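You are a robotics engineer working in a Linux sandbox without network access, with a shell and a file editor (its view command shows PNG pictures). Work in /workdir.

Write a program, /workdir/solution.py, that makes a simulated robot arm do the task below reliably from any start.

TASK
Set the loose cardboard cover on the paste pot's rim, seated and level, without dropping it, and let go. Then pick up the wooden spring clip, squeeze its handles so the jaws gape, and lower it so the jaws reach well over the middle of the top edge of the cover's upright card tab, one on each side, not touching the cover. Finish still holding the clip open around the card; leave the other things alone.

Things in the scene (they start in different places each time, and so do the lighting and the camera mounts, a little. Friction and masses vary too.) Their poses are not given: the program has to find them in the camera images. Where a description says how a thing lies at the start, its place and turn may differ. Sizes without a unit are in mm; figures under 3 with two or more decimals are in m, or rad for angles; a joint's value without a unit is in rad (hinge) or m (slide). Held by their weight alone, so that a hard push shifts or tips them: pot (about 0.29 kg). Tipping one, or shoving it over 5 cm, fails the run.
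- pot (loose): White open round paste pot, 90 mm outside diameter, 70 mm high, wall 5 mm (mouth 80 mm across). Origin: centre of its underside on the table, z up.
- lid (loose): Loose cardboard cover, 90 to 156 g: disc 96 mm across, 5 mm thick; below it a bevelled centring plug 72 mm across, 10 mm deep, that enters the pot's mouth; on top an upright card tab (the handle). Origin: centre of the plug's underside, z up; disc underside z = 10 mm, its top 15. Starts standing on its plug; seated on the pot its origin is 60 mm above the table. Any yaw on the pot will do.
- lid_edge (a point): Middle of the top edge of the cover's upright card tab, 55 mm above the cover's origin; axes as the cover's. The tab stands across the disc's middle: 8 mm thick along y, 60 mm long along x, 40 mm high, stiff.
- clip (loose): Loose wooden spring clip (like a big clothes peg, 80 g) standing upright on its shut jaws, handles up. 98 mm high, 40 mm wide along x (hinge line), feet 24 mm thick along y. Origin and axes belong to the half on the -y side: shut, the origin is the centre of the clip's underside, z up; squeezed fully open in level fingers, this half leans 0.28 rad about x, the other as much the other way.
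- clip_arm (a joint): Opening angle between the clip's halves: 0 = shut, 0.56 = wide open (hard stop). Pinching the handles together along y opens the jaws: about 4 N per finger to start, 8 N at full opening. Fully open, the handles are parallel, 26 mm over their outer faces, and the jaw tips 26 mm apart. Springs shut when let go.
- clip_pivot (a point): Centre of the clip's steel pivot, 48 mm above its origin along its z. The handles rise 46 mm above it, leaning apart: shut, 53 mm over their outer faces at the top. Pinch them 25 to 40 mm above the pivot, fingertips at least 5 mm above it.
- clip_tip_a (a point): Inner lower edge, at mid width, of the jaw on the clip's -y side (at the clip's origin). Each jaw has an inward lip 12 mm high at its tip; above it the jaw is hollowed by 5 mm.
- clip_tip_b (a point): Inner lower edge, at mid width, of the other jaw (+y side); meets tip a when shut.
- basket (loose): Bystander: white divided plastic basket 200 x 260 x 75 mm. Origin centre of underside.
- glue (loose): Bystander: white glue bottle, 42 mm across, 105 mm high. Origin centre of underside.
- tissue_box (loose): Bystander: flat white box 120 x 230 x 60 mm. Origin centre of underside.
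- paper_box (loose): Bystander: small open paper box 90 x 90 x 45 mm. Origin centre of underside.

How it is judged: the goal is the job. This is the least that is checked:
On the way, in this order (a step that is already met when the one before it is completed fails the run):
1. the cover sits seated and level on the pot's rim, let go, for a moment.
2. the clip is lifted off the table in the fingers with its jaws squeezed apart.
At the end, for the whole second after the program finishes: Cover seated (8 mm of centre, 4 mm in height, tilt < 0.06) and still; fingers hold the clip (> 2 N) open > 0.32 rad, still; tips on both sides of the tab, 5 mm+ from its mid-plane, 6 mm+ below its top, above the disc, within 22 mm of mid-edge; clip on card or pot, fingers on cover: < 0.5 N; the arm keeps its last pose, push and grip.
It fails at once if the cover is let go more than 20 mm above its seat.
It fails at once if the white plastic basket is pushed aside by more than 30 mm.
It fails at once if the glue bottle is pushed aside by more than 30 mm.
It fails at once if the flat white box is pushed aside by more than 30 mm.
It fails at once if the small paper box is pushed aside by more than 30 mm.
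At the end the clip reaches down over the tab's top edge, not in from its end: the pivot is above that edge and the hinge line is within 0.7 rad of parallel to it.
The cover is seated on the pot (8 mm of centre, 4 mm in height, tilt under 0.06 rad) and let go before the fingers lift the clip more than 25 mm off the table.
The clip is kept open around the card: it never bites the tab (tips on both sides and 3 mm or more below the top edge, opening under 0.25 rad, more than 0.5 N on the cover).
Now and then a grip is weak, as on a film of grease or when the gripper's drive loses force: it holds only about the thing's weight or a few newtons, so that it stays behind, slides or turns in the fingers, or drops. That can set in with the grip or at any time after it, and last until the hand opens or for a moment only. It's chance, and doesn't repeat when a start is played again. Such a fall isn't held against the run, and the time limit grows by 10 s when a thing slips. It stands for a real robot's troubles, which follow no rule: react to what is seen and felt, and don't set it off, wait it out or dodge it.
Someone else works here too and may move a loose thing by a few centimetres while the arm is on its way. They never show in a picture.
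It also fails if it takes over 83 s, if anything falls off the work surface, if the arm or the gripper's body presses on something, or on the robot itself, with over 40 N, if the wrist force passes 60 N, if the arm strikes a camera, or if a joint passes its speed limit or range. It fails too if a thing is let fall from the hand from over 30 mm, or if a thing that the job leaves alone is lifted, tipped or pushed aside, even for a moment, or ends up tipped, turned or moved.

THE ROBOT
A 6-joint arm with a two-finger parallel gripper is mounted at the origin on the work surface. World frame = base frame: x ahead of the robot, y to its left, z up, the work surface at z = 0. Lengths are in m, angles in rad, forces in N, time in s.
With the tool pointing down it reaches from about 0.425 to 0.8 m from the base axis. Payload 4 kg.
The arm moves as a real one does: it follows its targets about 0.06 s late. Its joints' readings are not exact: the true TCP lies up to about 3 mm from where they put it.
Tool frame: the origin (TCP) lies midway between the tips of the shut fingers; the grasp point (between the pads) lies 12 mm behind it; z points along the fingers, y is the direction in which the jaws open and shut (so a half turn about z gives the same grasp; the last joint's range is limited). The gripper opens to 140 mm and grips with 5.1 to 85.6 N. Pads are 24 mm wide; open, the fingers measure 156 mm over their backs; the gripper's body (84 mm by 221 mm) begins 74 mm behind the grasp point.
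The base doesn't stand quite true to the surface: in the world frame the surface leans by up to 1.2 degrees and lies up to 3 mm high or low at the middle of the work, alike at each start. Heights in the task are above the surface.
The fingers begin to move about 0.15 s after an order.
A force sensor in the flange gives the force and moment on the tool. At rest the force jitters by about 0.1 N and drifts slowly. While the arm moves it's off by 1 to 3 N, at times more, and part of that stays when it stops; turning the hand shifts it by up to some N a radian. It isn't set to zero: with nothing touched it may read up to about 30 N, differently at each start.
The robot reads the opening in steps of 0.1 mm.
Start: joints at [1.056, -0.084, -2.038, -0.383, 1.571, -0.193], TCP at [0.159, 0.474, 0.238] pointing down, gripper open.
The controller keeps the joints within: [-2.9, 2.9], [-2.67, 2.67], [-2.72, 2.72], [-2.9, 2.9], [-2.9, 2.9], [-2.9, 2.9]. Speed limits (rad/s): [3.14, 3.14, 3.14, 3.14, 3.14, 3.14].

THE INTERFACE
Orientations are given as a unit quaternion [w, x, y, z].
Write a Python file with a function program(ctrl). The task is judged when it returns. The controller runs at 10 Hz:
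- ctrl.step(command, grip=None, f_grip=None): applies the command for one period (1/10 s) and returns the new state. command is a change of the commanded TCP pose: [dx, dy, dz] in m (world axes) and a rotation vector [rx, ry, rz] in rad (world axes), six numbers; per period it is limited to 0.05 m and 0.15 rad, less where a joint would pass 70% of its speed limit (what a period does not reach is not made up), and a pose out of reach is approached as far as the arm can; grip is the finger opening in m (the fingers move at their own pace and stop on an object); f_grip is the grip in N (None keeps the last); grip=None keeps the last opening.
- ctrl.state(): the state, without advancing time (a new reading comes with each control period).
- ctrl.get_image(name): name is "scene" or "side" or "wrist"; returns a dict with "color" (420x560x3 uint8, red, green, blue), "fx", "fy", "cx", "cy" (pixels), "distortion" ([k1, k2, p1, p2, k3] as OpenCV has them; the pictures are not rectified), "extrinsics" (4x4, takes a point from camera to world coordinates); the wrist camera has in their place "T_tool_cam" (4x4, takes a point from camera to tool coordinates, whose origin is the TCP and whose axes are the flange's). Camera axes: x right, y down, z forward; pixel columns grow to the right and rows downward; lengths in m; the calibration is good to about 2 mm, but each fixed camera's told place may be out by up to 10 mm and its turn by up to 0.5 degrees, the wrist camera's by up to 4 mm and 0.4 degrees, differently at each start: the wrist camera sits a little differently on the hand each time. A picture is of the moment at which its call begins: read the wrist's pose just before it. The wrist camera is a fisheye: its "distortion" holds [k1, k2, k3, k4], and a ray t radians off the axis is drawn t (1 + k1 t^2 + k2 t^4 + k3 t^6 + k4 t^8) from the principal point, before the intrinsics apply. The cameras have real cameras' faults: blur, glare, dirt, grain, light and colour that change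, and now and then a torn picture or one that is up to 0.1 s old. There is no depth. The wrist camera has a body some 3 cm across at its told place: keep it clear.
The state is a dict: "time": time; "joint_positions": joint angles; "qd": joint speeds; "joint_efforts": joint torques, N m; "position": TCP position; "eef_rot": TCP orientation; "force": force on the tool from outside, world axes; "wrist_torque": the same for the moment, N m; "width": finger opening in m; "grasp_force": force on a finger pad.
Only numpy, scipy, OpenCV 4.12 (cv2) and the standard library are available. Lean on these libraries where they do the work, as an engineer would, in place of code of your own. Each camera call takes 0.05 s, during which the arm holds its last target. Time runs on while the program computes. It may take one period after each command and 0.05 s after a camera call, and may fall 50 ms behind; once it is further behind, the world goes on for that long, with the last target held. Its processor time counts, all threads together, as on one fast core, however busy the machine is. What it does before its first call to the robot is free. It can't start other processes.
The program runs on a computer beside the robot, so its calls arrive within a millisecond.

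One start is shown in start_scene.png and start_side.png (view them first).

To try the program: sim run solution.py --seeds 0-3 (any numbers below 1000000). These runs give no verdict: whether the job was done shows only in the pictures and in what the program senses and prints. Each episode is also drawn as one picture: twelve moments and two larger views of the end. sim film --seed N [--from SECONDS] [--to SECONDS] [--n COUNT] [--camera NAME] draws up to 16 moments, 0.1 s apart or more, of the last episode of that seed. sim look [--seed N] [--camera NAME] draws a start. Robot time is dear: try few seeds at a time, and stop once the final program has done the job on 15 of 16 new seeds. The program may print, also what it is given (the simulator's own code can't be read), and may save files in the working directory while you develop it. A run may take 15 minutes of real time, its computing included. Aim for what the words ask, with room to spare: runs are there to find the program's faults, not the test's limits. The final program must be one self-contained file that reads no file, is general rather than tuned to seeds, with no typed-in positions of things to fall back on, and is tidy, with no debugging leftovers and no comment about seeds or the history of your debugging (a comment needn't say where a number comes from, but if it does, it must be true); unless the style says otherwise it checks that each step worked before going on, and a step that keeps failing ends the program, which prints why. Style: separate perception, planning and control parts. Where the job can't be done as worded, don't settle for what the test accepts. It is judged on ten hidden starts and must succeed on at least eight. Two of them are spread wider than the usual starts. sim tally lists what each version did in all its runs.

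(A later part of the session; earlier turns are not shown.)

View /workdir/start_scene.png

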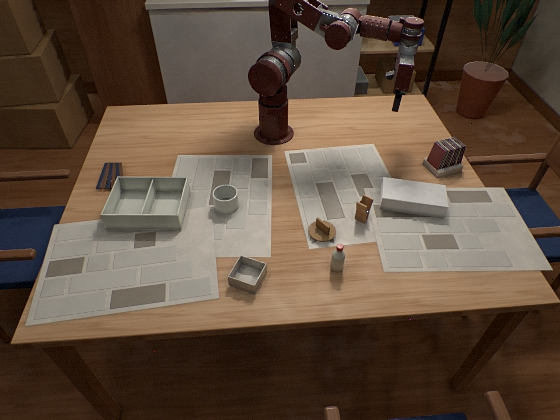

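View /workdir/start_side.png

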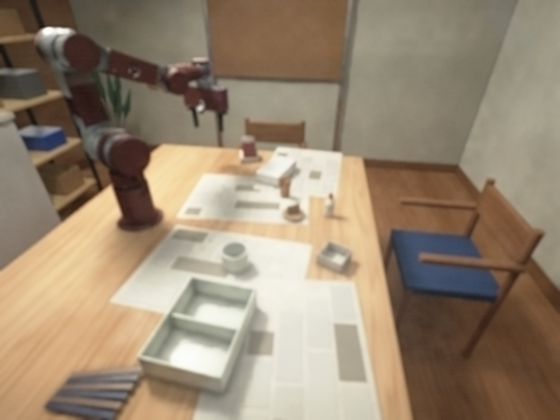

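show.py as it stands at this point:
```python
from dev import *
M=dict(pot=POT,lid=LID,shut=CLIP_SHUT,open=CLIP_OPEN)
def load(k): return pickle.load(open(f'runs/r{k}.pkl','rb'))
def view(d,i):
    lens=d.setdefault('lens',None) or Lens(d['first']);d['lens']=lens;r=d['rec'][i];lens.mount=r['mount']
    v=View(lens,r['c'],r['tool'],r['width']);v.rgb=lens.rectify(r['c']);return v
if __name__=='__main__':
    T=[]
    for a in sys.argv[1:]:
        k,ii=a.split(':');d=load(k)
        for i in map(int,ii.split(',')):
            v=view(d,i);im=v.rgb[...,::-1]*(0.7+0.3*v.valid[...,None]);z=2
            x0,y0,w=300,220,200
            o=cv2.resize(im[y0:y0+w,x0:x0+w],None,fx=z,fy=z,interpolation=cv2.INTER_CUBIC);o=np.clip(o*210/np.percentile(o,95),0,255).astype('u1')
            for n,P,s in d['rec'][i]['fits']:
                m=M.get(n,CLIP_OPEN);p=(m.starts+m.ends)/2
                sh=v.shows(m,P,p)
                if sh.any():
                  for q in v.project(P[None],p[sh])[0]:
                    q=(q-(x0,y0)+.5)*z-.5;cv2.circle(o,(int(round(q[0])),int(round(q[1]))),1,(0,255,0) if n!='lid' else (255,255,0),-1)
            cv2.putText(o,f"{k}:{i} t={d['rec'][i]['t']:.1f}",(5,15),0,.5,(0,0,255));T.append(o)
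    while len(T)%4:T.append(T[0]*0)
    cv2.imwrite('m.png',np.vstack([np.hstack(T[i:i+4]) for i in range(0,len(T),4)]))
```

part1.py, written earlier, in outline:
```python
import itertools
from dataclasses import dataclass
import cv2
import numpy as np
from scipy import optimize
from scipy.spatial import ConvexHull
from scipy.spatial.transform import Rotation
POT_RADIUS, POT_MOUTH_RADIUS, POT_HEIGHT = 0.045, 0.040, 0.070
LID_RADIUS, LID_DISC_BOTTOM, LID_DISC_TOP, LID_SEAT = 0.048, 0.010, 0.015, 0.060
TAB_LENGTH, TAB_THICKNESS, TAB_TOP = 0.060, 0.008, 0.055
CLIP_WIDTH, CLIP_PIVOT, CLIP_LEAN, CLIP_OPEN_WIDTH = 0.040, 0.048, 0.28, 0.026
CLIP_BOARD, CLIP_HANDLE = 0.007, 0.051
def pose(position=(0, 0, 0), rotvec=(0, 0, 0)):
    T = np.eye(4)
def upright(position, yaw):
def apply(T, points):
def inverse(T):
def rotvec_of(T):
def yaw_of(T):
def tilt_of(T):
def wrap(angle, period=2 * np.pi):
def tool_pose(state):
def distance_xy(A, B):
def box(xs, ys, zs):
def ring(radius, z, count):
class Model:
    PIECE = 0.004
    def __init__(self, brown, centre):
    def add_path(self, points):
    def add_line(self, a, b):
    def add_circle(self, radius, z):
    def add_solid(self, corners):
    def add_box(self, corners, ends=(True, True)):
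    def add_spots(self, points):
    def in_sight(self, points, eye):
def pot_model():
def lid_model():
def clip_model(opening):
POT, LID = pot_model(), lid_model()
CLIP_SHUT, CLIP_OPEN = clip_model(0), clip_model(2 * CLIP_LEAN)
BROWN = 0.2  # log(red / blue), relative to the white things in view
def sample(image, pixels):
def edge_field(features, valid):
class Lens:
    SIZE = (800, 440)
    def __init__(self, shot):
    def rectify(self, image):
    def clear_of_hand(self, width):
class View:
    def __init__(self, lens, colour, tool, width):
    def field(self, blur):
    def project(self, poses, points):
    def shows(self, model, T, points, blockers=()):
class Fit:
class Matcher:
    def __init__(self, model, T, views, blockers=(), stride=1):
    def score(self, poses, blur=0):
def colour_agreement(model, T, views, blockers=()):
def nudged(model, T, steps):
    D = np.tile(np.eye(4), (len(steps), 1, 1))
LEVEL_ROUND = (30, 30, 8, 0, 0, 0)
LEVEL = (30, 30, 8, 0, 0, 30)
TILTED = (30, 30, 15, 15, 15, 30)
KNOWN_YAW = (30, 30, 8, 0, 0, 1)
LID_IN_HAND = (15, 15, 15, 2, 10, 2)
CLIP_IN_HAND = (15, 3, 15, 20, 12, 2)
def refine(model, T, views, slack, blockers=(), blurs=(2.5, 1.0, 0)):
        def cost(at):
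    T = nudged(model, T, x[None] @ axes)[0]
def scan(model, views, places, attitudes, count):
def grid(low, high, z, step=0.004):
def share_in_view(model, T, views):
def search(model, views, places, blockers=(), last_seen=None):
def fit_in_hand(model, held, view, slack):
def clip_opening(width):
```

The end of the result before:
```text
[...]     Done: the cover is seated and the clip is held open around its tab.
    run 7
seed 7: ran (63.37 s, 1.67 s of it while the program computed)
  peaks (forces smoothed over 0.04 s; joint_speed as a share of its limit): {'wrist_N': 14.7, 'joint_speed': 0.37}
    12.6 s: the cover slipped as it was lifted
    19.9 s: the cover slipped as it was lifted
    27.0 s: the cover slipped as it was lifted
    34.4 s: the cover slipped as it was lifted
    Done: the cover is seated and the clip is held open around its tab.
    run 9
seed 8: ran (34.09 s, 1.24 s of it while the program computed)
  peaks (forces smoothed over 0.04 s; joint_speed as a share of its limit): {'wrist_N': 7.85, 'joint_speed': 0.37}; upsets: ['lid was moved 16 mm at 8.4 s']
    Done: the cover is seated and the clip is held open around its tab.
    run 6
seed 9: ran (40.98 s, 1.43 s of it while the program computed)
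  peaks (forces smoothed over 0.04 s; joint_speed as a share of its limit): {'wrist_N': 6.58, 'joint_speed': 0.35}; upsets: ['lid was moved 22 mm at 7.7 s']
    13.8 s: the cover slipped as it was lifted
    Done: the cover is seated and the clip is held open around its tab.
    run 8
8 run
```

```bash
cd /workdir; cat logs/r9.txt; head -14 logs/r8.txt; for k in 2 3 4 5 6 7; do echo == $k; cut -d' ' -f2- logs/r$k.txt; done; ls pics | tail -12
```

```text
5.9 search lid v3 0.73 [525.9 -29.3  -1.2] [159.9   0.    0. ]
6.0 search pot v3 0.80 [607.2 246.5  -3.1] [0. 0. 0.]
6.4 search shut v3 0.56 [ 559.8 -258.4   -0. ] [114.1   0.    0. ]
8.0 search lid v4 0.75 [524.9 -29.3   1.1] [159.6   0.    0. ]
9.3 search lid v5 0.76 [526.5 -29.8  -1.1] [-21.2   0.    0. ]
11.3 feel False [-1.1  0.7 -1.3] z 29.6 w 46.0
12.0 refine lid v6 0.82 [529.1 -26.3   3.4] [-24.6   0.    0. ]
12.6 fit_in_hand lid v7 0.91 [  0.5  -2.  -37.4] [-2.2 -1.4 -1.1]
12.6 >>> 12.6 s: the cover slipped as it was lifted
13.9 feel True [1.1 0.2 2.7] z 35.0 w 7.8
15.8 search lid v8 0.82 [526.5 -28.7   1.7] [-18.5   0.    0. ]
16.7 search lid v9 0.80 [527.3 -29.4   1. ] [-18.7   0.    0. ]
18.6 feel False [ 0.5 -0.5  0.3] z 33.2 w 46.0
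19.3 refine lid v10 0.80 [528.9 -29.8   3.8] [-22.4   0.    0. ]
19.9 fit_in_hand lid v11 0.98 [ -1.4  -2.2 -35.9] [-2.2  0.7 -1.3]
19.9 >>> 19.9 s: the cover slipped as it was lifted
21.3 feel False [ 0.8 -0.5  0.5] z 33.3 w 7.8
22.8 search lid v12 0.84 [528.3 -29.3   3.4] [-16.2   0.    0. ]
23.7 search lid v13 0.79 [528.7 -29.8   1.8] [-16.5   0.    0. ]
25.7 feel False [ 0.5 -0.5  0.3] z 34.0 w 46.0
26.4 refine lid v14 0.78 [530.4 -30.4   4.6] [-20.7   0.    0. ]
27.0 fit_in_hand lid v15 0.98 [ -2.8  -2.3 -37.5] [-2.6  5.4 -1.6]
27.0 >>> 27.0 s: the cover slipped as it was lifted
28.6 feel True [ 1.2 -0.7  1.4] z 36.8 w 7.8
30.2 search lid v16 0.81 [533.3 -30.6   3.5] [-14.3   0.    0. ]
31.1 search lid v17 0.79 [530.7 -30.8   0.3] [-14.   0.   0.]
33.1 feel False [ 0.5 -0.5  0.3] z 32.6 w 46.0
33.8 refine lid v18 0.76 [533.8 -31.4   4.8] [-18.6   0.    0. ]
34.4 fit_in_hand lid v19 0.88 [ -0.3  -2.5 -35.6] [-4.1 -0.1 -1.8]
34.4 >>> 34.4 s: the cover slipped as it was lifted
35.8 feel False [ 1.  -0.5  0.7] z 32.7 w 7.8
37.3 search lid v20 0.81 [533.7 -30.8   1.8] [-9.9  0.   0. ]
38.2 search lid v21 0.75 [531.4 -31.1  -1.3] [170.8   0.    0. ]
40.2 feel False [ 0.4 -0.4  0.2] z 31.0 w 46.0
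40.9 refine lid v22 0.77 [535.1 -31.7   5. ] [-14.9   0.    0. ]
41.5 fit_in_hand lid v23 0.68 [  1.6  -0.4 -25.5] [-4.6  0.9  0.2]
43.9 fit_in_hand lid v24 1.19 [ -0.1  -2.8 -35. ] [-2.9  1.  -1.3]
44.0 search pot v24 0.69 [609.7 241.9  -5.3] [0. 0. 0.]
45.2 fit_in_hand lid v25 1.25 [ -0.8  -3.  -36.2] [-2.4  0.9 -1.5]
46.9 feel True [2.3 0.1 8.8] z 90.5 w 7.8
48.3 refine lid v27 1.16 [609.7 241.   53.7] [23.9  1.3 -0. ]
50.9 search shut v28 0.69 [ 559.  -260.9   -5.1] [113.3   0.    0. ]
51.6 search shut v29 0.68 [ 558.7 -260.3   -8.3] [113.3   0.    0. ]
53.4 feel False [ 0.5 -0.3  0. ] z 59.7 w 80.0
53.6 refine shut v30 0.66 [ 558.1 -259.2   -9.8] [-67.   0.   0.]
55.5 fit_in_hand open v31 0.68 [ -0.4  -1.2 -76.4] [ 0.3 -1.2  0.6]
59.3 fit_in_hand open v32 0.72 [ -0.2  -0.8 -76.4] [ 1.1 -0.8  1.2]
59.4 search lid v32 1.11 [609.8 241.7  51.5] [23.5  0.   0. ]
60.2 fit_in_hand open v33 0.72 [  1.1  -1.5 -71.9] [ 1.5 -0.9  0.9]
60.3 refine lid v33 1.13 [609.1 241.2  51.4] [23.4  0.   0. ]
61.7 feel False [ 0.6 -0.5  0.2] z 159.1 w 25.7
61.8 fit_in_hand open v34 0.69 [  1.   -1.7 -71.9] [ 1.7 -0.7  0.8]
61.8 refine lid v34 1.20 [609.3 241.1  51.4] [23.6  0.   0. ]
62.1 >>> Done: the cover is seated and the clip is held open around its tab.
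5.9 search lid v3 0.84 [513.1  64.1  -3.2] [54.1  0.   0. ]
6.0 search pot v3 0.78 [470.8 217.2  -2.1] [0. 0. 0.]
6.4 search shut v3 0.76 [ 631.1 -113.3   -3. ] [151.6   0.    0. ]
8.6 search lid v4 1.04 [493.2  52.7  -3.2] [53.7  0.   0. ]
9.3 search lid v5 1.06 [493.4  52.8  -5.6] [54.1  0.   0. ]
10.1 search lid v6 1.04 [493.3  52.2  -5.3] [55.  0.  0.]
12.1 feel False [0.1 0.1 0.4] z 27.1 w 46.0
12.7 refine lid v7 1.17 [494.2  51.4  -4.3] [55.7  0.   0. ]
13.8 fit_in_hand lid v8 1.17 [  0.7   0.2 -50. ] [ 0.4 -0.4 -0. ]
13.8 >>> 13.8 s: the cover slipped as it was lifted
14.7 feel False [-0.6  0.1 -0.7] z 40.0 w 7.9
16.6 search lid v9 1.00 [493.   53.4  -5.6] [53.9  0.   0. ]
17.5 search lid v10 1.06 [493.   52.7  -5.2] [54.8  0.   0. ]
19.4 feel False [-0.1  0.1 -0.1] z 26.7 w 46.0
== 2
search lid v3 0.86 [452.8 197.8  -0.6] [6. 0. 0.]
search pot v3 0.73 [545.3  92.5  -2.4] [0. 0. 0.]
search shut v3 0.70 [ 596.6 -204.8   -1.2] [111.8   0.    0. ]
search lid v4 1.12 [467.6 189.9  -3.8] [6.9 0.  0. ]
search lid v5 1.12 [467.4 189.6  -5. ] [6.4 0.  0. ]
search lid v6 1.13 [467.3 189.4  -5.9] [7. 0. 0.]
feel False [ 0.2 -0.1  0.4] z 26.5 w 46.0
refine lid v7 1.20 [467.4 189.4  -4.8] [7.5 0.  0. ]
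fit_in_hand lid v8 1.22 [ -0.5  -0.1 -31.6] [ 0.9  0.6 -0.2]
fit_in_hand lid v9 1.13 [ -0.1  -0.1 -31. ] [ 0.2 -0.2 -0.1]
search pot v9 0.74 [543.8  93.3  -4.6] [0. 0. 0.]
fit_in_hand lid v10 1.01 [ -0.8   0.2 -31.2] [-0.4  0.7 -0.1]
feel True [1.7 0.  7.5] z 85.9 w 7.8
refine lid v12 1.01 [543.4  93.6  53.1] [-9.   0.7 -0.7]
search shut v13 0.74 [ 601.3 -201.7   -5.4] [111.3   0.    0. ]
search shut v14 0.79 [ 601.1 -200.9   -8.1] [-68.5   0.    0. ]
feel False [-0.5  0.2 -0.9] z 59.0 w 80.0
refine shut v15 0.77 [ 600.7 -200.    -8.7] [-68.6   0.    0. ]
fit_in_hand open v16 0.79 [  0.3  -0.1 -75.3] [-0.2 -0.1 -0.3]
fit_in_hand open v17 0.61 [ -0.9  -0.9 -79.1] [ 0.4  0.3 -0.8]
search lid v17 1.02 [544.1  93.6  51.3] [-8.6  0.   0. ]
fit_in_hand open v18 0.63 [  0.2  -1.1 -78.8] [ 1.  -0.6 -0.9]
refine lid v18 0.95 [543.1  93.8  51.3] [-8.5  0.   0. ]
feel False [-0.4  0.  -0.7] z 160.7 w 25.4
fit_in_hand open v19 0.60 [  0.1  -1.1 -78.8] [ 1.  -0.6 -0.9]
refine lid v19 1.05 [543.1  93.3  51.5] [-8.2  0.   0. ]
>>> Done: the cover is seated and the clip is held open around its tab.
== 3
search lid v3 0.87 [655.  212.1  -6.9] [32.1  0.   0. ]
search pot v3 0.75 [676.1 -66.   -7.9] [0. 0. 0.]
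search shut v3 0.67 [ 510.9 -284.3   -6.5] [41.4  0.   0. ]
search lid v4 0.91 [653.5 210.7 -11.5] [30.6  0.   0. ]
search lid v5 0.92 [654.2 210.3 -11.7] [31.8  0.   0. ]
feel False [-0.8 -0.4 -1.3] z 19.0 w 46.0
refine lid v6 0.94 [653.5 211.  -11.2] [30.8  0.   0. ]
fit_in_hand lid v7 0.78 [  2.5  -0.5 -29.8] [-0.5 -0.9 -0.4]
fit_in_hand lid v8 1.25 [  1.    0.1 -29.1] [-0.7  0.2 -0.2]
search pot v8 0.72 [675.2 -69.2  -8.8] [0. 0. 0.]
fit_in_hand lid v9 1.18 [  1.    0.2 -29.2] [-0.9  0.2 -0.1]
feel True [ 1.  -0.5  6.8] z 79.1 w 7.8
refine lid v11 0.86 [675.7 -69.1  49.2] [ 2.2 -0.1  0.9]
search shut v12 0.80 [ 510.9 -286.3   -9.8] [40.8  0.   0. ]
search shut v13 0.70 [ 510.7 -286.4  -12.5] [40.3  0.   0. ]
feel False [-0.7  0.  -1.3] z 54.2 w 80.0
refine shut v14 0.73 [ 509.7 -287.4  -13. ] [40.6  0.   0. ]
fit_in_hand open v15 0.62 [  1.4   0.4 -71.1] [ 0.1 -0.7  0.4]
fit_in_hand open v16 0.60 [ -0.    0.8 -74.9] [0.4 0.1 0.5]
search lid v16 0.76 [676.5 -69.3  48.1] [2.2 0.  0. ]
fit_in_hand open v17 0.58 [  0.9   0.4 -75. ] [ 0.5 -0.3  0.2]
refine lid v17 0.80 [674.9 -69.   48.1] [2.4 0.  0. ]
feel False [ 0.1 -0.1  0.4] z 154.5 w 25.5
fit_in_hand open v18 0.55 [  0.7  -0.2 -74.9] [ 0.5 -0.1 -0.1]
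refine lid v18 0.77 [675.3 -69.4  48.2] [2.2 0.  0. ]
>>> Done: the cover is seated and the clip is held open around its tab.
== 4
search lid v3 0.47 [ 479.9 -240.4    3.7] [85.1  0.   0. ]
search pot v3 0.72 [495.5 235.5  -2.5] [0. 0. 0.]
search shut v3 0.66 [640.6 -96.7  -4.7] [90.4  0.   0. ]
search lid v4 1.08 [ 479.8 -239.8   -1.2] [87.8  0.   0. ]
search lid v5 1.04 [ 479.7 -239.5   -3. ] [-91.6   0.    0. ]
feel False [-1.1  0.7 -1.5] z 27.5 w 46.0
refine lid v6 1.18 [ 479.5 -239.8   -2.7] [-91.1   0.    0. ]
fit_in_hand lid v7 1.19 [  0.8  -0.  -30.6] [0.4 0.2 0. ]
fit_in_hand lid v8 1.24 [  0.9   0.2 -30.5] [ 0.5  0.  -0.3]
search pot v8 0.81 [496.1 234.1  -3.7] [0. 0. 0.]
fit_in_hand lid v9 1.21 [  0.9  -0.3 -30.2] [ 0.7 -0.  -0.6]
feel True [1.4 1.3 8.6] z 87.3 w 7.8
refine lid v11 1.12 [496.1 234.5  56.8] [-31.7   0.3  -1.1]
search shut v12 0.71 [643.2 -95.4  -8.2] [89.6  0.   0. ]
search shut v13 0.72 [643.1 -94.3  -9.8] [-90.2   0.    0. ]
feel False [-1.   0.6 -1.6] z 56.6 w 80.0
refine shut v14 0.72 [642.6 -94.5  -8.5] [-90.2   0.    0. ]
fit_in_hand open v15 0.70 [  0.2   1.  -70.6] [-0.5  0.   0.7]
fit_in_hand open v16 0.82 [  0.5   0.8 -71. ] [0.  0.2 0.3]
search lid v16 1.15 [496.8 235.4  54.4] [-31.7   0.    0. ]
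fit_in_hand open v17 0.72 [  1.5   0.8 -71.1] [ 0.5 -0.2  0.4]
refine lid v17 1.08 [495.9 235.3  54.4] [-31.4   0.    0. ]
feel False [-0.8  0.5 -1.3] z 155.1 w 25.5
fit_in_hand open v18 0.72 [  1.4   0.4 -71.1] [ 0.9 -0.2  0.1]
refine lid v18 1.16 [495.9 235.1  54.4] [-31.4   0.    0. ]
>>> Done: the cover is seated and the clip is held open around its tab.
== 5
search lid v3 0.98 [446.6 115.2  -5.4] [110.7   0.    0. ]
search pot v3 0.68 [ 529.1 -281.9   -4.7] [0. 0. 0.]
search shut v3 0.73 [614.3 236.2  -5.9] [149.6   0.    0. ]
search lid v4 1.15 [444.3 112.4  -6. ] [108.9   0.    0. ]
search lid v5 1.05 [444.1 112.2  -6.3] [-71.6   0.    0. ]
feel False [ 0.2 -0.   0.4] z 26.1 w 46.0
refine lid v6 1.20 [444.6 112.3  -5.7] [-71.1   0.    0. ]
fit_in_hand lid v7 1.21 [ -0.1   0.1 -32.2] [ 0.8 -0.5  0.3]
fit_in_hand lid v8 1.28 [ -0.3   0.  -32.2] [ 0.8 -0.5  0.3]
search pot v8 0.87 [ 526.1 -282.5   -6.3] [0. 0. 0.]
fit_in_hand lid v9 1.27 [ -0.4   0.1 -32.4] [ 1.  -0.7  0.6]
feel True [ 2.2 -1.3  8.2] z 86.0 w 7.8
refine lid v11 1.13 [ 526.5 -281.6   50.8] [-101.6    0.5   -0.2]
search shut v12 0.74 [610.4 235.8  -9.3] [148.   0.   0.]
search shut v13 0.74 [610.4 236.3 -11.8] [-31.8   0.    0. ]
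feel False [0.4 0.1 0.4] z 56.5 w 80.0
refine shut v14 0.69 [609.5 236.5 -13.5] [-31.9   0.    0. ]
fit_in_hand open v15 0.61 [ -1.4   0.  -73.7] [ 0.1  1.3 -0.4]
fit_in_hand open v16 0.63 [ -1.7  -0.6 -75.6] [ 0.4  0.8 -0.9]
search lid v16 1.25 [ 526.2 -282.3   50.3] [-102.8    0.     0. ]
fit_in_hand open v17 0.66 [ -1.3  -0.8 -75.7] [ 0.5  0.6 -0.9]
refine lid v17 1.19 [ 526.7 -281.6   50.5] [-102.7    0.     0. ]
feel False [-0.3  0.1 -1. ] z 156.0 w 25.5
fit_in_hand open v18 0.62 [ -1.1  -1.  -75.7] [ 0.9  0.5 -1.1]
refine lid v18 1.17 [ 526.5 -281.1   50.4] [-102.8    0.     0. ]
>>> Done: the cover is seated and the clip is held open around its tab.
== 6
search lid v3 0.89 [474.4 302.   -0.7] [159.8   0.    0. ]
search pot v3 0.68 [ 437.5 -105.5   -2.2] [0. 0. 0.]
search shut v3 0.52 [608.9 -91.7   0.1] [117.3   0.    0. ]
search lid v4 1.09 [482.1 316.2  -3. ] [158.7   0.    0. ]
search lid v5 1.16 [482.2 317.2  -4.7] [-22.7   0.    0. ]
search lid v6 1.03 [482.4 317.5  -4.9] [-23.2   0.    0. ]
feel False [-1.  -0.5 -1.5] z 25.6 w 46.0
refine lid v7 1.19 [483.1 319.1  -4.4] [-22.6   0.    0. ]
fit_in_hand lid v8 1.21 [  0.7   0.  -30.4] [ 0.5 -0.8  0.3]
fit_in_hand lid v9 1.00 [  1.2   0.1 -28.3] [-0.3 -0.7  0.5]
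search pot v9 0.90 [ 435.9 -106.8   -4.7] [0. 0. 0.]
fit_in_hand lid v10 1.25 [  0.4  -0.  -29.3] [-0.8 -0.2  0.2]
feel True [ 0.8 -0.9 10.3] z 85.9 w 7.8
refine lid v12 1.12 [ 435.5 -106.5   56.3] [-98.2   0.4  -0.6]
search shut v13 0.70 [611.7 -90.5  -4. ] [117.7   0.    0. ]
search shut v14 0.69 [611.6 -89.8  -7.7] [-63.2   0.    0. ]
feel False [-0.3  0.  -0.1] z 60.3 w 80.0
refine shut v15 0.66 [611.3 -89.   -8.1] [-63.1   0.    0. ]
fit_in_hand open v16 0.78 [ -0.4  -0.2 -72.3] [-0.3  0.5 -0.4]
fit_in_hand open v17 0.64 [ -0.2  -0.9 -72.3] [ 0.   0.5 -0.7]
search lid v17 1.16 [ 435.3 -107.    54.1] [-98.5   0.    0. ]
fit_in_hand open v18 0.78 [  0.8  -1.  -71.8] [ 0.3 -0.5 -0.9]
refine lid v18 1.16 [ 435.9 -106.3   54. ] [-98.5   0.    0. ]
feel False [-0.1 -0.1  0.2] z 157.5 w 25.4
fit_in_hand open v19 0.77 [  0.4  -1.  -71.7] [ 0.3 -0.2 -0.9]
refine lid v19 1.22 [ 435.7 -106.4   54.1] [-98.5   0.    0. ]
>>> Done: the cover is seated and the clip is held open around its tab.
== 7
search lid v3 0.67 [690.9 -80.8  -0. ] [129.9   0.    0. ]
search pot v3 0.64 [ 523.1 -241.4   -1.8] [0. 0. 0.]
search shut v3 0.60 [403.3 286.5   2. ] [120.6   0.    0. ]
search lid v4 0.52 [692.4 -80.6  -0.7] [131.   0.   0.]
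search lid v5 0.54 [692.8 -81.   -3.1] [-49.9   0.    0. ]
feel False [-1.   0.6 -1.8] z 27.1 w 46.0
refine lid v6 0.59 [692.7 -81.4  -2. ] [-48.5   0.    0. ]
fit_in_hand lid v7 0.67 [  1.8   0.3 -29.6] [ 0.7 -0.2  0.7]
fit_in_hand lid v8 1.07 [  1.8   0.2 -30.6] [ 0.9 -0.3  1.1]
search pot v8 0.56 [ 523.8 -241.4   -1.6] [0. 0. 0.]
fit_in_hand lid v9 1.05 [  1.5   0.1 -31. ] [ 1.4 -0.1  1.2]
feel True [ 0.8 -0.3  7.5] z 88.5 w 7.8
refine lid v11 0.91 [ 524.  -241.2   56.5] [-67.1   0.5   0. ]
search shut v12 0.76 [403.5 285.2  -1.1] [120.4   0.    0. ]
search shut v13 0.76 [404.1 284.5  -3.6] [120.7   0.    0. ]
feel False [-0.7  0.2 -1.6] z 62.8 w 80.0
refine shut v14 0.67 [404.4 283.8  -4.1] [120.8   0.    0. ]
fit_in_hand open v15 0.60 [ -2.    0.3 -78.4] [-0.1  0.8  0.2]
fit_in_hand open v16 0.54 [ -1.6   1.8 -78.1] [-1.  -0.1  1.2]
search lid v16 0.96 [ 524.2 -241.3   54.6] [-67.   0.   0.]
fit_in_hand open v17 0.46 [ -0.6   2.8 -78. ] [-1.4 -0.8  1.9]
refine lid v17 0.87 [ 524.2 -240.9   54.5] [-66.9   0.    0. ]
feel False [-0.7  0.6 -1.5] z 162.1 w 25.4
fit_in_hand open v18 0.42 [ -0.7   2.9 -77.9] [-1.5 -0.8  2. ]
refine lid v18 0.89 [ 523.9 -240.8   54.7] [-67.   0.   0.]
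>>> Done: the cover is seated and the clip is held open around its tab.
film_25_7.png
film_25_8.png
film_25_9.png
film_2_1.png
look_1.png
look_2.png
look_3.png
look_4.png
look_5.png
look_6.png
look_7.png
part_0_1.png
```

```bash
cd /workdir; python3 show.py 9:4,5,6,7,22,23,24,30 7:4,6,15,18
```

View /workdir/m.png

View /workdir/pics/film_25_7.png

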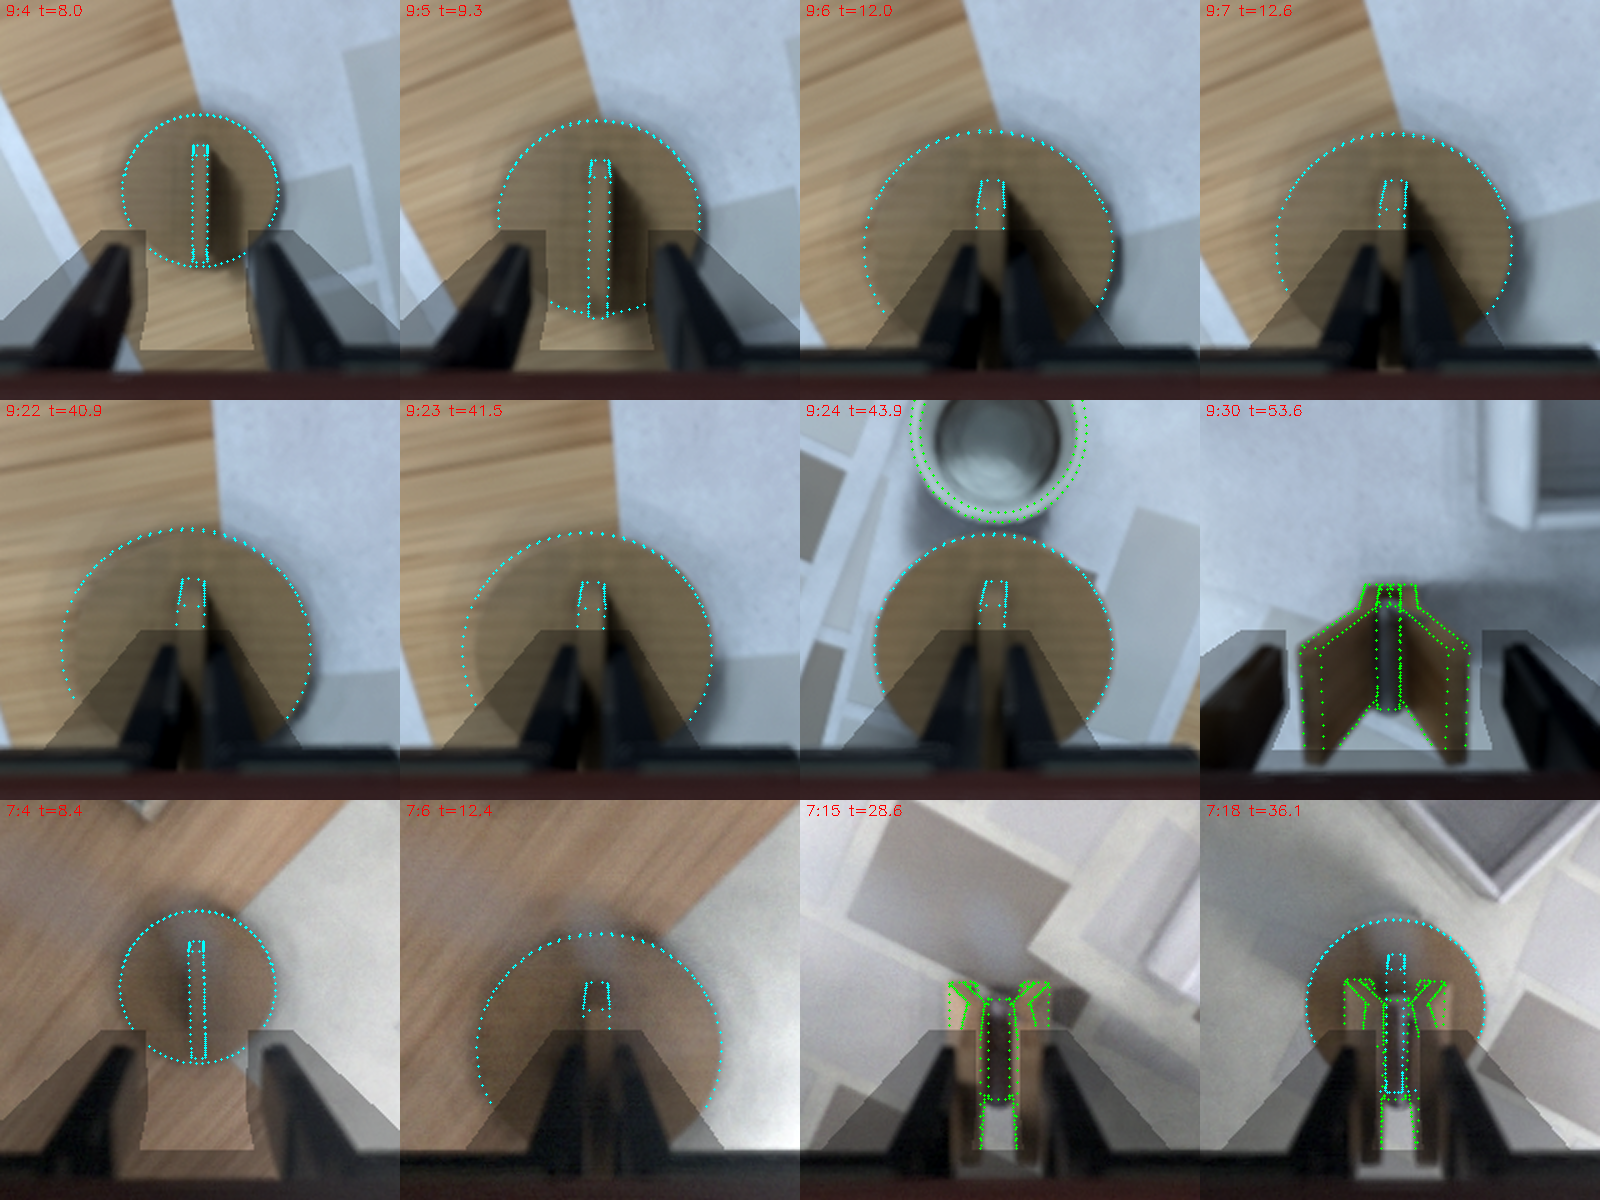

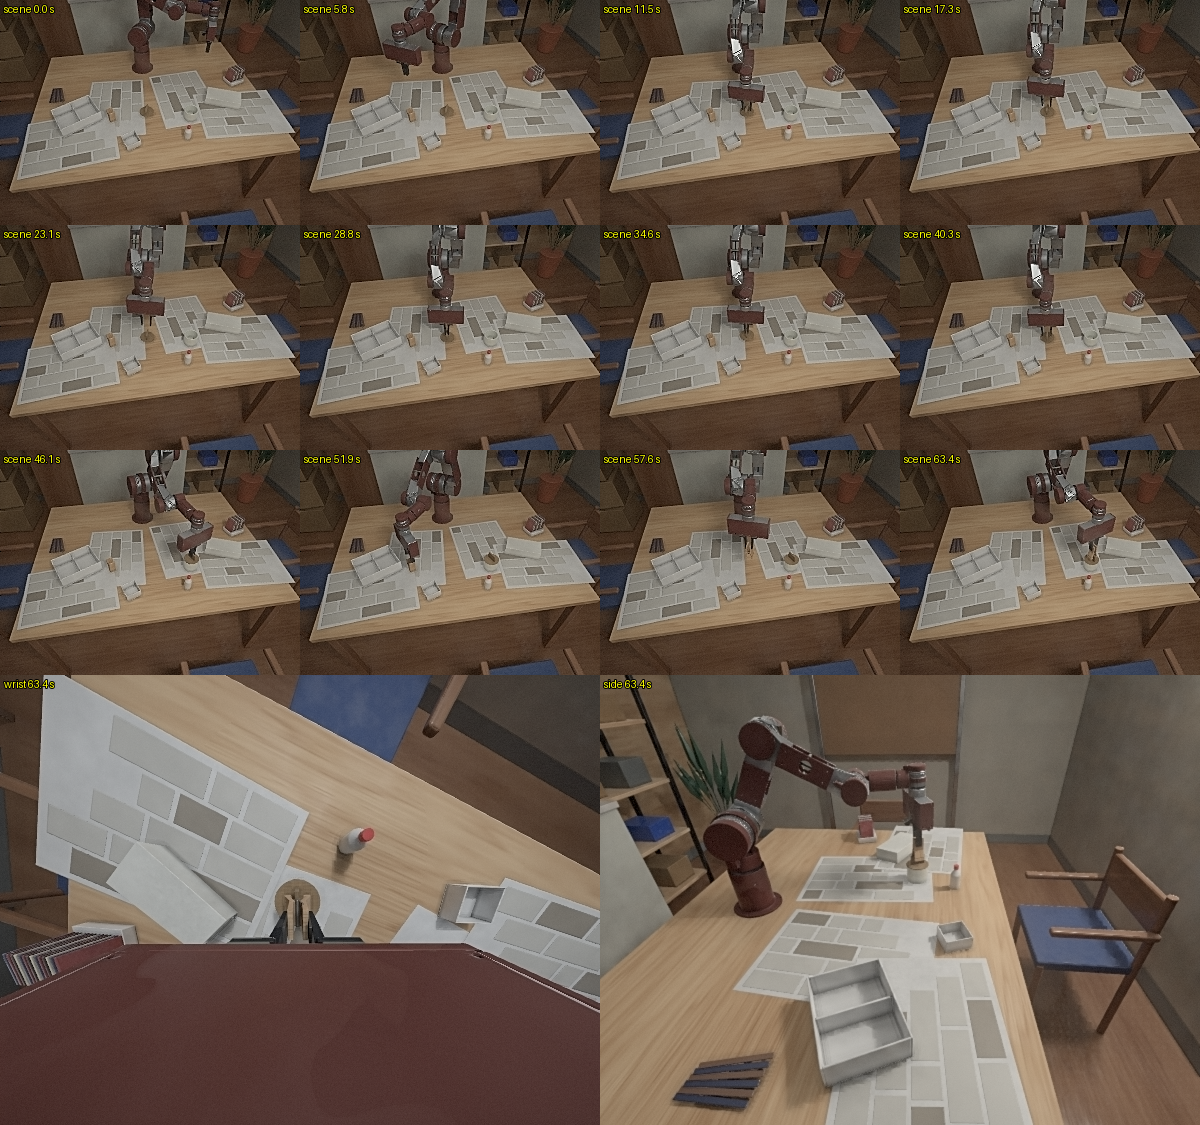

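```bash
cd /workdir; cat > t3.py <<'E'
from show import *
import part1
D={k:load(k) for k in [0,2,3,4,5,6,7,8,9]}
def feat(v,mode):
    rgb=v.rgb.astype('f');seen=v.valid>0;med=np.median(rgb[seen])
    if mode=='log':return
    g,cw=mode
    rgb=((rgb+.1*med)/med)**g
    loc=cv2.GaussianBlur(rgb.mean(2),None,8)*g
    r,gr,b=cv2.split(rgb);k=np.percentile((r/b)[seen],15)
    v.features=cv2.merge([(r+2*gr+b)/4/loc,cw*(r-k*b)/loc]).astype('f');v.fields={}
for mode in ['log',(1,1.5),(1,3),(2,1.5),(.5,2.5)]:
    print(mode)
    for n in ['lid','pot','shut']:
        Z=[];S=[]
        for k,d in D.items():
            z=[]
            for i,r in enumerate(d['rec']):
                for nn,P,s in r['fits']:
                    if nn==n and i>3 and P[2,3]<.008 and tilt_of(P)<1e-3 and len(z)<3 and (k,i)!=(0,17):
                        v=view(d,i);feat(v,mode);f=refine(M[n],P,[v],(30,30,40,0,0,0 if n=='pot' else 30),blurs=(1,0,0));z.append(f.pose[2,3]*1000);S.append(f.score)
            Z.append(z)
        print(' ',n,np.round([np.mean(z) for z in Z],1),'mean',np.mean([np.mean(z) for z in Z]).round(1),'within',np.mean([np.std(z) for z in Z]).round(2),'score',np.mean(S).round(2),np.min(S).round(2))
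E
OMP_NUM_THREADS=1 python3 t3.py
```

```text
log
  lid [ -4.6  -5.1 -12.5  -3.5  -6.1  -5.4  -3.3  -5.1   5. ] mean -4.5 within 1.33 score 0.99 0.53
  pot [-3.7 -6.  -9.1 -3.8 -6.3 -5.3 -1.6 -2.1 -6.3] mean -4.9 within 0.0 score 0.76 0.56
  shut [ -2.1  -9.5 -15.1 -11.3 -14.6  -9.1  -5.4 -10.7 -10.9] mean -9.9 within 1.39 score 0.72 0.56
(1, 1.5)
  lid [ -5.4  -7.3 -12.5  -4.   -7.   -6.5  -5.7  -7.6   0.2] mean -6.2 within 1.48 score 1.03 0.57
  pot [ -4.4  -6.7 -10.5  -4.3  -7.   -6.   -1.9  -3.4  -7.4] mean -5.7 within 0.0 score 0.86 0.61
  shut [ -3.9  -9.5 -13.8  -8.9 -13.3  -9.   -5.3  -8.9  -9.5] mean -9.1 within 1.13 score 0.73 0.61
(1, 3)
  lid [ -5.5  -6.7 -13.2  -4.2  -6.8  -6.3  -6.6  -7.8   0.8] mean -6.3 within 1.68 score 1.06 0.61
  pot [ -4.4  -6.4 -10.5  -4.2  -7.2  -6.3  -1.7  -3.5  -7.7] mean -5.8 within 0.0 score 0.85 0.6
  shut [ -4.  -10.8 -15.5 -10.3 -14.7  -9.6  -5.4 -10.4 -11. ] mean -10.2 within 1.42 score 0.77 0.62
(2, 1.5)
  lid [ -6.1  -8.1 -11.6  -4.3  -7.8  -6.8  -6.5  -6.1   1.1] mean -6.2 within 1.56 score 1.03 0.59
  pot [ -4.8  -7.1 -10.9  -4.9  -7.2  -6.3  -1.6  -3.9  -7.4] mean -6.0 within 0.0 score 0.89 0.62
  shut [ -3.1  -9.  -10.7  -8.1 -11.2  -8.3  -4.6  -8.3  -5.9] mean -7.7 within 1.05 score 0.71 0.58
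(0.5, 2.5)
  lid [ -5.1  -5.1 -13.4  -3.8  -6.2  -6.2  -5.2  -7.3  -0.2] mean -5.8 within 1.48 score 1.04 0.58
  pot [ -4.5  -6.2 -14.8  -3.7  -6.5  -5.8  -1.9  -3.1  -7.7] mean -6.0 within 0.0 score 0.83 0.59
  shut [ -2.6 -11.  -15.8 -12.3 -15.2  -9.3  -5.7 -11.3 -10.8] mean -10.4 within 1.7 score 0.76 0.57
```

```bash
cd /workdir; cat > t4.py <<'E'
from show import *
for k in (2,4,9):
  S=load(k)['steps']
  F=np.array([s['force'] for s in S]);j=np.argmax(np.convolve(np.diff(F[:,2]),[1,1],'same')*(np.array([s['width'] for s in S])[1:]<.01))
  for s in S[j-4:j+7]:print(round(s['time'],2),s['position'],s['force'],s['width'],s['grasp_force'])
  print()
S=load(2)['steps']
for s in S:
  if 23.5<s['time']<26.5:print(round(s['time'],2),s['position'],s['force'],round(s['width'],4),round(s['grasp_force'],1))
print()
for s in load(8)['steps']:
  if 12<s['time']<15.5:print(round(s['time'],2),s['position'],s['force'],round(s['width'],4),round(s['grasp_force'],1))
E
python3 t4.py
```

View /workdir/pics/film_17_1.png

```text
18.01 [0.5438 0.0935 0.0915] [-1.6918 -2.8119 -8.1266] 0.007812 29.999032616615295
18.11 [0.5438 0.0934 0.0901] [-1.6163 -2.3909 -8.0077] 0.007812 29.99908983707428
18.21 [0.5438 0.0935 0.0886] [-1.3292 -2.5488 -7.8063] 0.007812 29.99943494796753
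18.31 [0.5438 0.0935 0.0871] [-1.4637 -2.04   -7.7573] 0.007812 29.99904066324234
18.41 [0.544  0.0934 0.0859] [-2.3585 -2.2324 -5.6347] 0.007812 29.999700486660004
18.51 [0.5453 0.0935 0.0859] [-4.5711 -2.2034  0.5647] 0.007812 29.99907821416855
18.61 [0.5456 0.0935 0.0859] [ 0.4075 -2.019  -3.2925] 0.007812 29.999247193336487
18.71 [0.5443 0.0934 0.0859] [-0.5489 -2.8529 -5.7188] 0.007812 29.999266862869263
18.81 [0.5438 0.0935 0.0854] [-1.2084 -2.2505 -6.9655] 0.012648000000000001 0.0
18.91 [0.5433 0.0934 0.085 ] [-1.1925 -2.4536 -7.4832] 0.031992 0.0
19.01 [0.5432 0.0934 0.0849] [-1.7447 -2.3356 -7.7669] 0.044144 0.0

19.18 [0.4946 0.235  0.0927] [ 2.3014 -2.0844 -1.2649] 0.007812 29.96471107006073
19.27 [0.4946 0.235  0.0912] [ 2.0192 -1.8874 -0.6018] 0.007812 29.964982867240906
19.38 [0.4946 0.2349 0.0897] [ 2.0823 -2.0757 -0.7422] 0.007812 29.965096414089203
19.48 [0.4946 0.2349 0.0883] [ 2.5045 -1.9966 -1.1938] 0.007812 29.964824616909027
19.57 [0.4952 0.235  0.0874] [ 1.3145 -2.5166  3.2232] 0.007812 29.95569348335266
19.68 [0.4962 0.2354 0.0872] [-0.781  -2.8553 10.5475] 0.007812 29.963479042053223
19.77 [0.4966 0.2356 0.0873] [ 2.463  -1.9359  8.6893] 0.007812 29.967214465141296
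19.88 [0.496  0.2354 0.0875] [ 4.3365 -0.784   4.4148] 0.007812 29.9678036570549
19.98 [0.4949 0.235  0.0864] [ 1.9377 -1.1067  0.9654] 0.012648000000000001 0.0
20.07 [0.4941 0.2348 0.0857] [ 2.2452 -1.1349  0.0516] 0.031992 0.0
20.18 [0.4939 0.2346 0.0854] [ 2.095  -1.8866 -0.6407] 0.044144 0.0

13.43 [ 0.526  -0.0273  0.0447] [ 0.5932 -7.6868 -0.927 ] 0.007688 29.9999937415123
13.53 [ 0.5259 -0.0273  0.042 ] [ 0.5117 -7.6943 -0.721 ] 0.007688 29.99996244907379
13.62 [ 0.526  -0.0272  0.0394] [ 0.7503 -7.2187 -0.6317] 0.007688 29.999859631061554
13.72 [ 0.526  -0.0272  0.0368] [ 0.1263 -7.6803 -1.2627] 0.007688 30.000012516975403
13.82 [ 0.5267 -0.0273  0.035 ] [-1.5031 -7.0833  4.8974] 0.007812 30.00074654817581
13.93 [ 0.5277 -0.0275  0.035 ] [-0.9318 -7.433   9.5829] 0.007812 30.00252217054367
14.03 [ 0.5273 -0.0274  0.0351] [ 2.4091 -7.3648  3.4082] 0.007812 30.0005704164505
14.12 [ 0.5262 -0.0272  0.0341] [ 0.3388 -7.0844  0.5081] 0.012524 0.0
14.22 [ 0.5255 -0.027   0.0336] [-0.2325 -7.7526  0.7996] 0.031868 0.0
14.32 [ 0.5252 -0.0269  0.0333] [-0.0421 -7.7311  0.112 ] 0.044144 0.0
14.43 [ 0.5239 -0.027   0.0351] [-0.37   -7.962  -2.6456] 0.045756000000000005 0.0

23.51 [ 0.601  -0.2009  0.0865] [-2.9455 -2.1361 -6.6784] 0.08 0.0
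23.61 [ 0.601  -0.2009  0.0827] [-2.1047 -1.4231 -7.2373] 0.08 0.0
23.71 [ 0.601  -0.2009  0.0789] [-2.6584 -1.6729 -7.212 ] 0.08 0.0
23.81 [ 0.601  -0.2009  0.075 ] [-3.0606 -2.3669 -6.5585] 0.08 0.0
23.91 [ 0.601  -0.2009  0.0712] [-2.7848 -1.5994 -6.6751] 0.08 0.0
24.01 [ 0.601  -0.2009  0.0674] [-2.3879 -1.6809 -7.7767] 0.08 0.0
24.11 [ 0.601  -0.2009  0.0636] [-2.1361 -1.3973 -6.9637] 0.08 0.0
24.21 [ 0.6006 -0.2007  0.0599] [-2.2396 -1.8386 -7.5932] 0.08 0.0
24.31 [ 0.6006 -0.2007  0.059 ] [-2.5426 -1.8902 -7.8919] 0.08 0.0
24.56 [ 0.6008 -0.2007  0.0594] [-1.9152 -2.402  -6.81  ] 0.08 0.0
24.66 [ 0.6004 -0.1996  0.0593] [-2.2235 -1.9135 -7.1379] 0.0751 0.0
24.76 [ 0.6004 -0.1999  0.0595] [-2.7016 -2.3124 -7.2127] 0.0609 0.0
24.86 [ 0.6005 -0.1997  0.0595] [-2.5792 -2.106  -7.1082] 0.0584 0.0
24.96 [ 0.6005 -0.1999  0.0596] [-2.4156 -2.3846 -7.3111] 0.0539 0.0
25.06 [ 0.6011 -0.2     0.0608] [-2.1608 -1.8197 -8.0116] 0.0471 2.9
25.16 [ 0.6012 -0.2002  0.062 ] [-1.6906 -1.9583 -7.8197] 0.041 3.5
25.26 [ 0.6009 -0.2     0.0627] [-1.8689 -1.7185 -7.2821] 0.0351 4.3
25.36 [ 0.6004 -0.1998  0.0631] [-2.8126 -1.874  -7.7512] 0.029 5.5
25.46 [ 0.6001 -0.1996  0.0632] [-2.7516 -1.8882 -8.1812] 0.0254 34.9
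25.56 [ 0.6001 -0.1996  0.0632] [-2.9125 -1.9026 -7.9612] 0.0254 34.9
25.66 [ 0.6001 -0.1996  0.0632] [-2.8132 -1.7642 -8.2442] 0.0254 34.9
25.76 [ 0.6002 -0.1997  0.0633] [-2.7107 -1.8364 -8.6333] 0.0254 34.9
25.86 [ 0.5993 -0.1994  0.0639] [ -3.09    -2.0759 -10.5373] 0.0254 34.9
25.96 [ 0.5993 -0.1993  0.0712] [-2.9874 -1.9265 -9.5173] 0.0254 34.9
26.06 [ 0.6021 -0.2005  0.0838] [-2.3519 -1.3538 -6.5321] 0.0254 34.9
26.16 [ 0.6021 -0.2007  0.0868] [-2.3353 -2.5451 -7.6429] 0.0254 34.9
26.26 [ 0.6007 -0.2     0.0845] [-2.9097 -2.0524 -9.0518] 0.0254 34.9

12.06 [0.4934 0.0523 0.0271] [-3.1175 -3.3551 -4.6556] 0.046 0.0
12.16 [0.4938 0.0523 0.0274] [-3.0757 -2.7533 -4.0671] 0.046 0.0
12.26 [0.4938 0.0523 0.0274] [-2.6267 -2.9942 -4.0925] 0.0412 0.0
12.36 [0.4938 0.0523 0.0274] [-2.8626 -2.8059 -3.7919] 0.0218 0.0
12.46 [0.494  0.0524 0.0276] [-3.234  -2.5548 -3.5689] 0.0078 30.0
12.56 [0.494  0.0524 0.0276] [-2.8206 -2.779  -3.9733] 0.0078 30.0
12.81 [0.4932 0.0521 0.0288] [-4.5499 -3.3821 -6.4356] 0.0079 8.1
12.91 [0.4937 0.0521 0.0365] [-3.9828 -3.533  -5.6779] 0.0079 8.1
13.01 [0.4959 0.0524 0.0474] [-1.9972 -1.9811 -2.8827] 0.0078 8.1
13.11 [0.4955 0.0522 0.0498] [-2.4653 -2.2336 -3.1864] 0.0074 8.1
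13.21 [0.4949 0.0519 0.0489] [-2.5274 -4.1685 -3.6708] 0.0077 8.1
13.31 [0.4946 0.052  0.0483] [-2.4357 -3.7041 -3.8394] 0.0077 8.1
13.41 [0.4943 0.052  0.0478] [-2.4068 -3.3251 -3.1475] 0.0077 8.1
13.51 [0.4923 0.0523 0.0457] [-2.6098 -3.0795 -4.3593] 0.0078 8.1
13.61 [0.4923 0.0523 0.0456] [-2.5244 -3.2324 -4.5474] 0.0078 8.1
13.86 [0.4922 0.0525 0.0456] [-2.8996 -3.518  -4.3915] 0.0078 8.1
13.96 [0.4922 0.0525 0.0456] [-2.6136 -3.3558 -4.7244] 0.0078 8.1
14.06 [0.4922 0.0526 0.0456] [-2.4322 -3.3059 -4.4221] 0.0078 8.1
14.16 [0.4921 0.0525 0.0456] [-2.4102 -2.7779 -4.589 ] 0.0078 8.1
14.26 [0.492  0.0525 0.0457] [-2.8254 -2.6776 -5.1034] 0.0078 8.1
14.36 [0.4925 0.0523 0.0459] [-2.5715 -2.8032 -4.7459] 0.0078 8.1
14.46 [0.4933 0.0522 0.0445] [-2.8152 -2.5635 -2.9236] 0.0078 8.1
14.56 [0.4926 0.0516 0.0411] [-2.04   -2.8956 -3.7185] 0.0079 8.1
14.66 [0.4925 0.0516 0.04  ] [-2.536  -3.5269 -3.6103] 0.0079 8.1
14.76 [0.4925 0.0517 0.04  ] [-2.5668 -3.1085 -3.8108] 0.0079 8.1
14.86 [0.4925 0.0518 0.04  ] [-3.228  -2.8737 -3.4224] 0.0128 0.0
14.96 [0.4924 0.0517 0.04  ] [-2.744  -2.834  -3.7805] 0.0321 0.0
15.06 [0.4924 0.0517 0.04  ] [-2.8718 -2.45   -3.6018] 0.0443 0.0
15.16 [0.4908 0.0516 0.0412] [-3.1732 -4.0419 -6.1749] 0.0458 0.0
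15.26 [0.4892 0.0516 0.0526] [-4.584  -4.2837 -8.7579] 0.046 0.0
15.36 [0.4901 0.0519 0.0771] [-2.5396 -2.7556 -6.9883] 0.046 0.0
15.46 [0.4918 0.0522 0.107 ] [-3.094  -2.7096 -5.2694] 0.046 0.0
```

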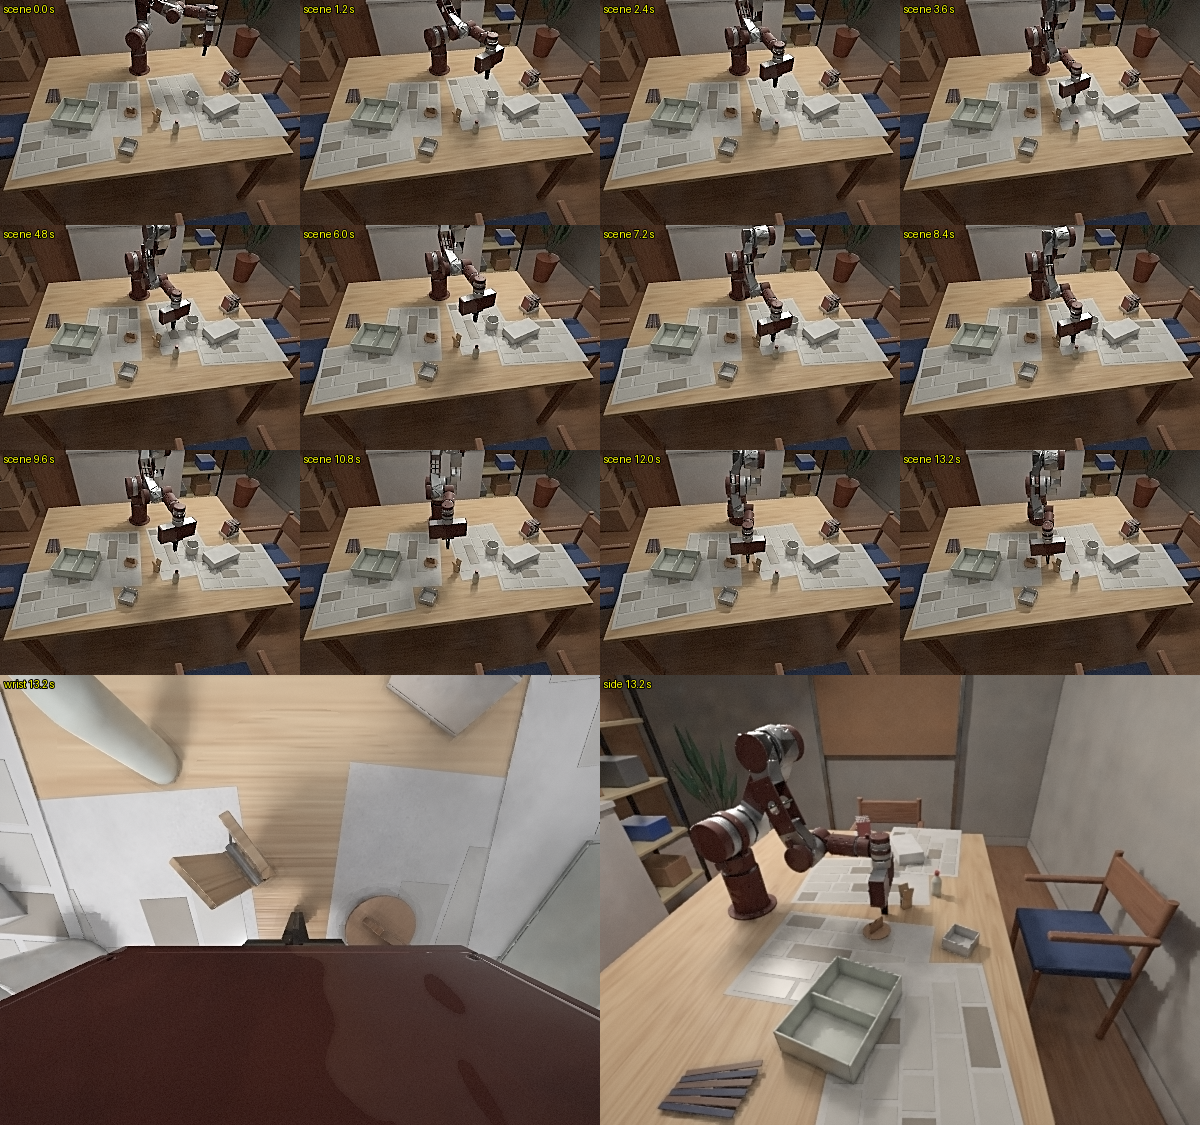

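```bash
cd /workdir; cat > t5.py <<'E'
from show import *
import part1
D={k:load(k) for k in [2,3,4,5,6,7,8,9]}
def mdl(opening,W,H,outer,board,jo,pl,pr,pz):
    m = Model(brown=True, centre=(0, 0, CLIP_PIVOT + 0.025));across=(-W/2,W/2)
    for turn in (0, np.pi):
        hinge = upright((0, 0, CLIP_PIVOT), turn)
        jaw = hinge @ pose(rotvec=(opening / 2, 0, 0)); handle = jaw @ pose(rotvec=(-CLIP_LEAN, 0, 0))
        m.add_box(apply(jaw, box(across, (0.005, jo), (-CLIP_PIVOT, 0))), ends=(True, False))
        m.add_box(apply(jaw, box(across, (0, 0.005), (-CLIP_PIVOT, 0.012 - CLIP_PIVOT))))
        m.add_box(apply(handle, box(across, (outer - board, outer), (0, H))),ends=(False, True))
        m.add_spots(apply(handle, box((-0.012, 0, 0.012), (outer - board, outer),(0.025, 0.038, 0.047))))
    m.add_box(box((-pl, pl), (-pr, pr), (CLIP_PIVOT - 0.002, CLIP_PIVOT + pz)), ends=(False, True))
    return m
items=[]
for k,d in D.items():
    pz=[P for r in d['rec'][4:] for n,P,s in r['fits'] if n=='pot'][0]
    tz=lambda P:-.0012-.008*(P[0,3]-.45)
    off=pz[2,3]-tz(pz);grip=None
    for i,r in enumerate(d['rec']):
        for n,P,s in r['fits']:
            if i>3 and n=='shut': items.append((k,0,view(d,i),P,tz(P)+off));grip=r['tool'][2,3]-tz(P)
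            if n=='open': items.append((k,1,view(d,i),P,r['tool'][2,3]-grip-.003+off))
items=items[::2]+items[1::6]
def ev(p,show=False,slackz=.01):
    ms=[mdl(0,*p/1000),mdl(.56,*p/1000)];S=[];dz=[[],[]]
    for k,o,v,P,z in items:
        P=P.copy()
        if not show:
            c=apply(P,ms[o].centre);ray=c-v.camera[:3,3];P[:3,3]+=ray*(z-P[2,3])/ray[2]
        f=refine(ms[o],P,[v],(15,15,15 if show else 0,5*o,3*o,5),blurs=(1,0) if show else (0,));S.append(f.score);dz[o].append(f.pose[2,3]-z)
    if show:print([(np.mean(x)*1000).round(1) for x in dz],[(np.std(x)*1000).round(1) for x in dz],np.mean(S))
    return np.mean(S)
p=np.array([40,51,13,7,12,22,4.5,2.]);ev(p,True);best=ev(p);print(best)
for it in range(3):
    for j,st in enumerate([1,1.5,.7,.7,.7,1,.5,1.5]):
        for sg in (1,-1):
            q=p.copy();q[j]+=sg*st/(1 if it<2 else 2);e=ev(q)
            if e>best:best,p=e,q;break
    print(p,best)
ev(p,True)
E
OMP_NUM_THREADS=1 python3 t5.py
```

```text
[np.float64(-5.2), np.float64(-8.6)] [np.float64(1.9), np.float64(4.4)] 0.6870214731490382
0.6681376122719698
[39.  49.5 13.   7.  12.  23.   4.   0.5] 0.7063342970746429
[38.  49.5 13.   7.  12.  23.   4.  -1. ] 0.7091269470683655
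[38.5  49.5  13.35  7.   12.35 23.    4.   -1.  ] 0.7160713299930845
[np.float64(-2.3), np.float64(-9.3)] [np.float64(1.8), np.float64(4.5)] 0.726376811351299
```

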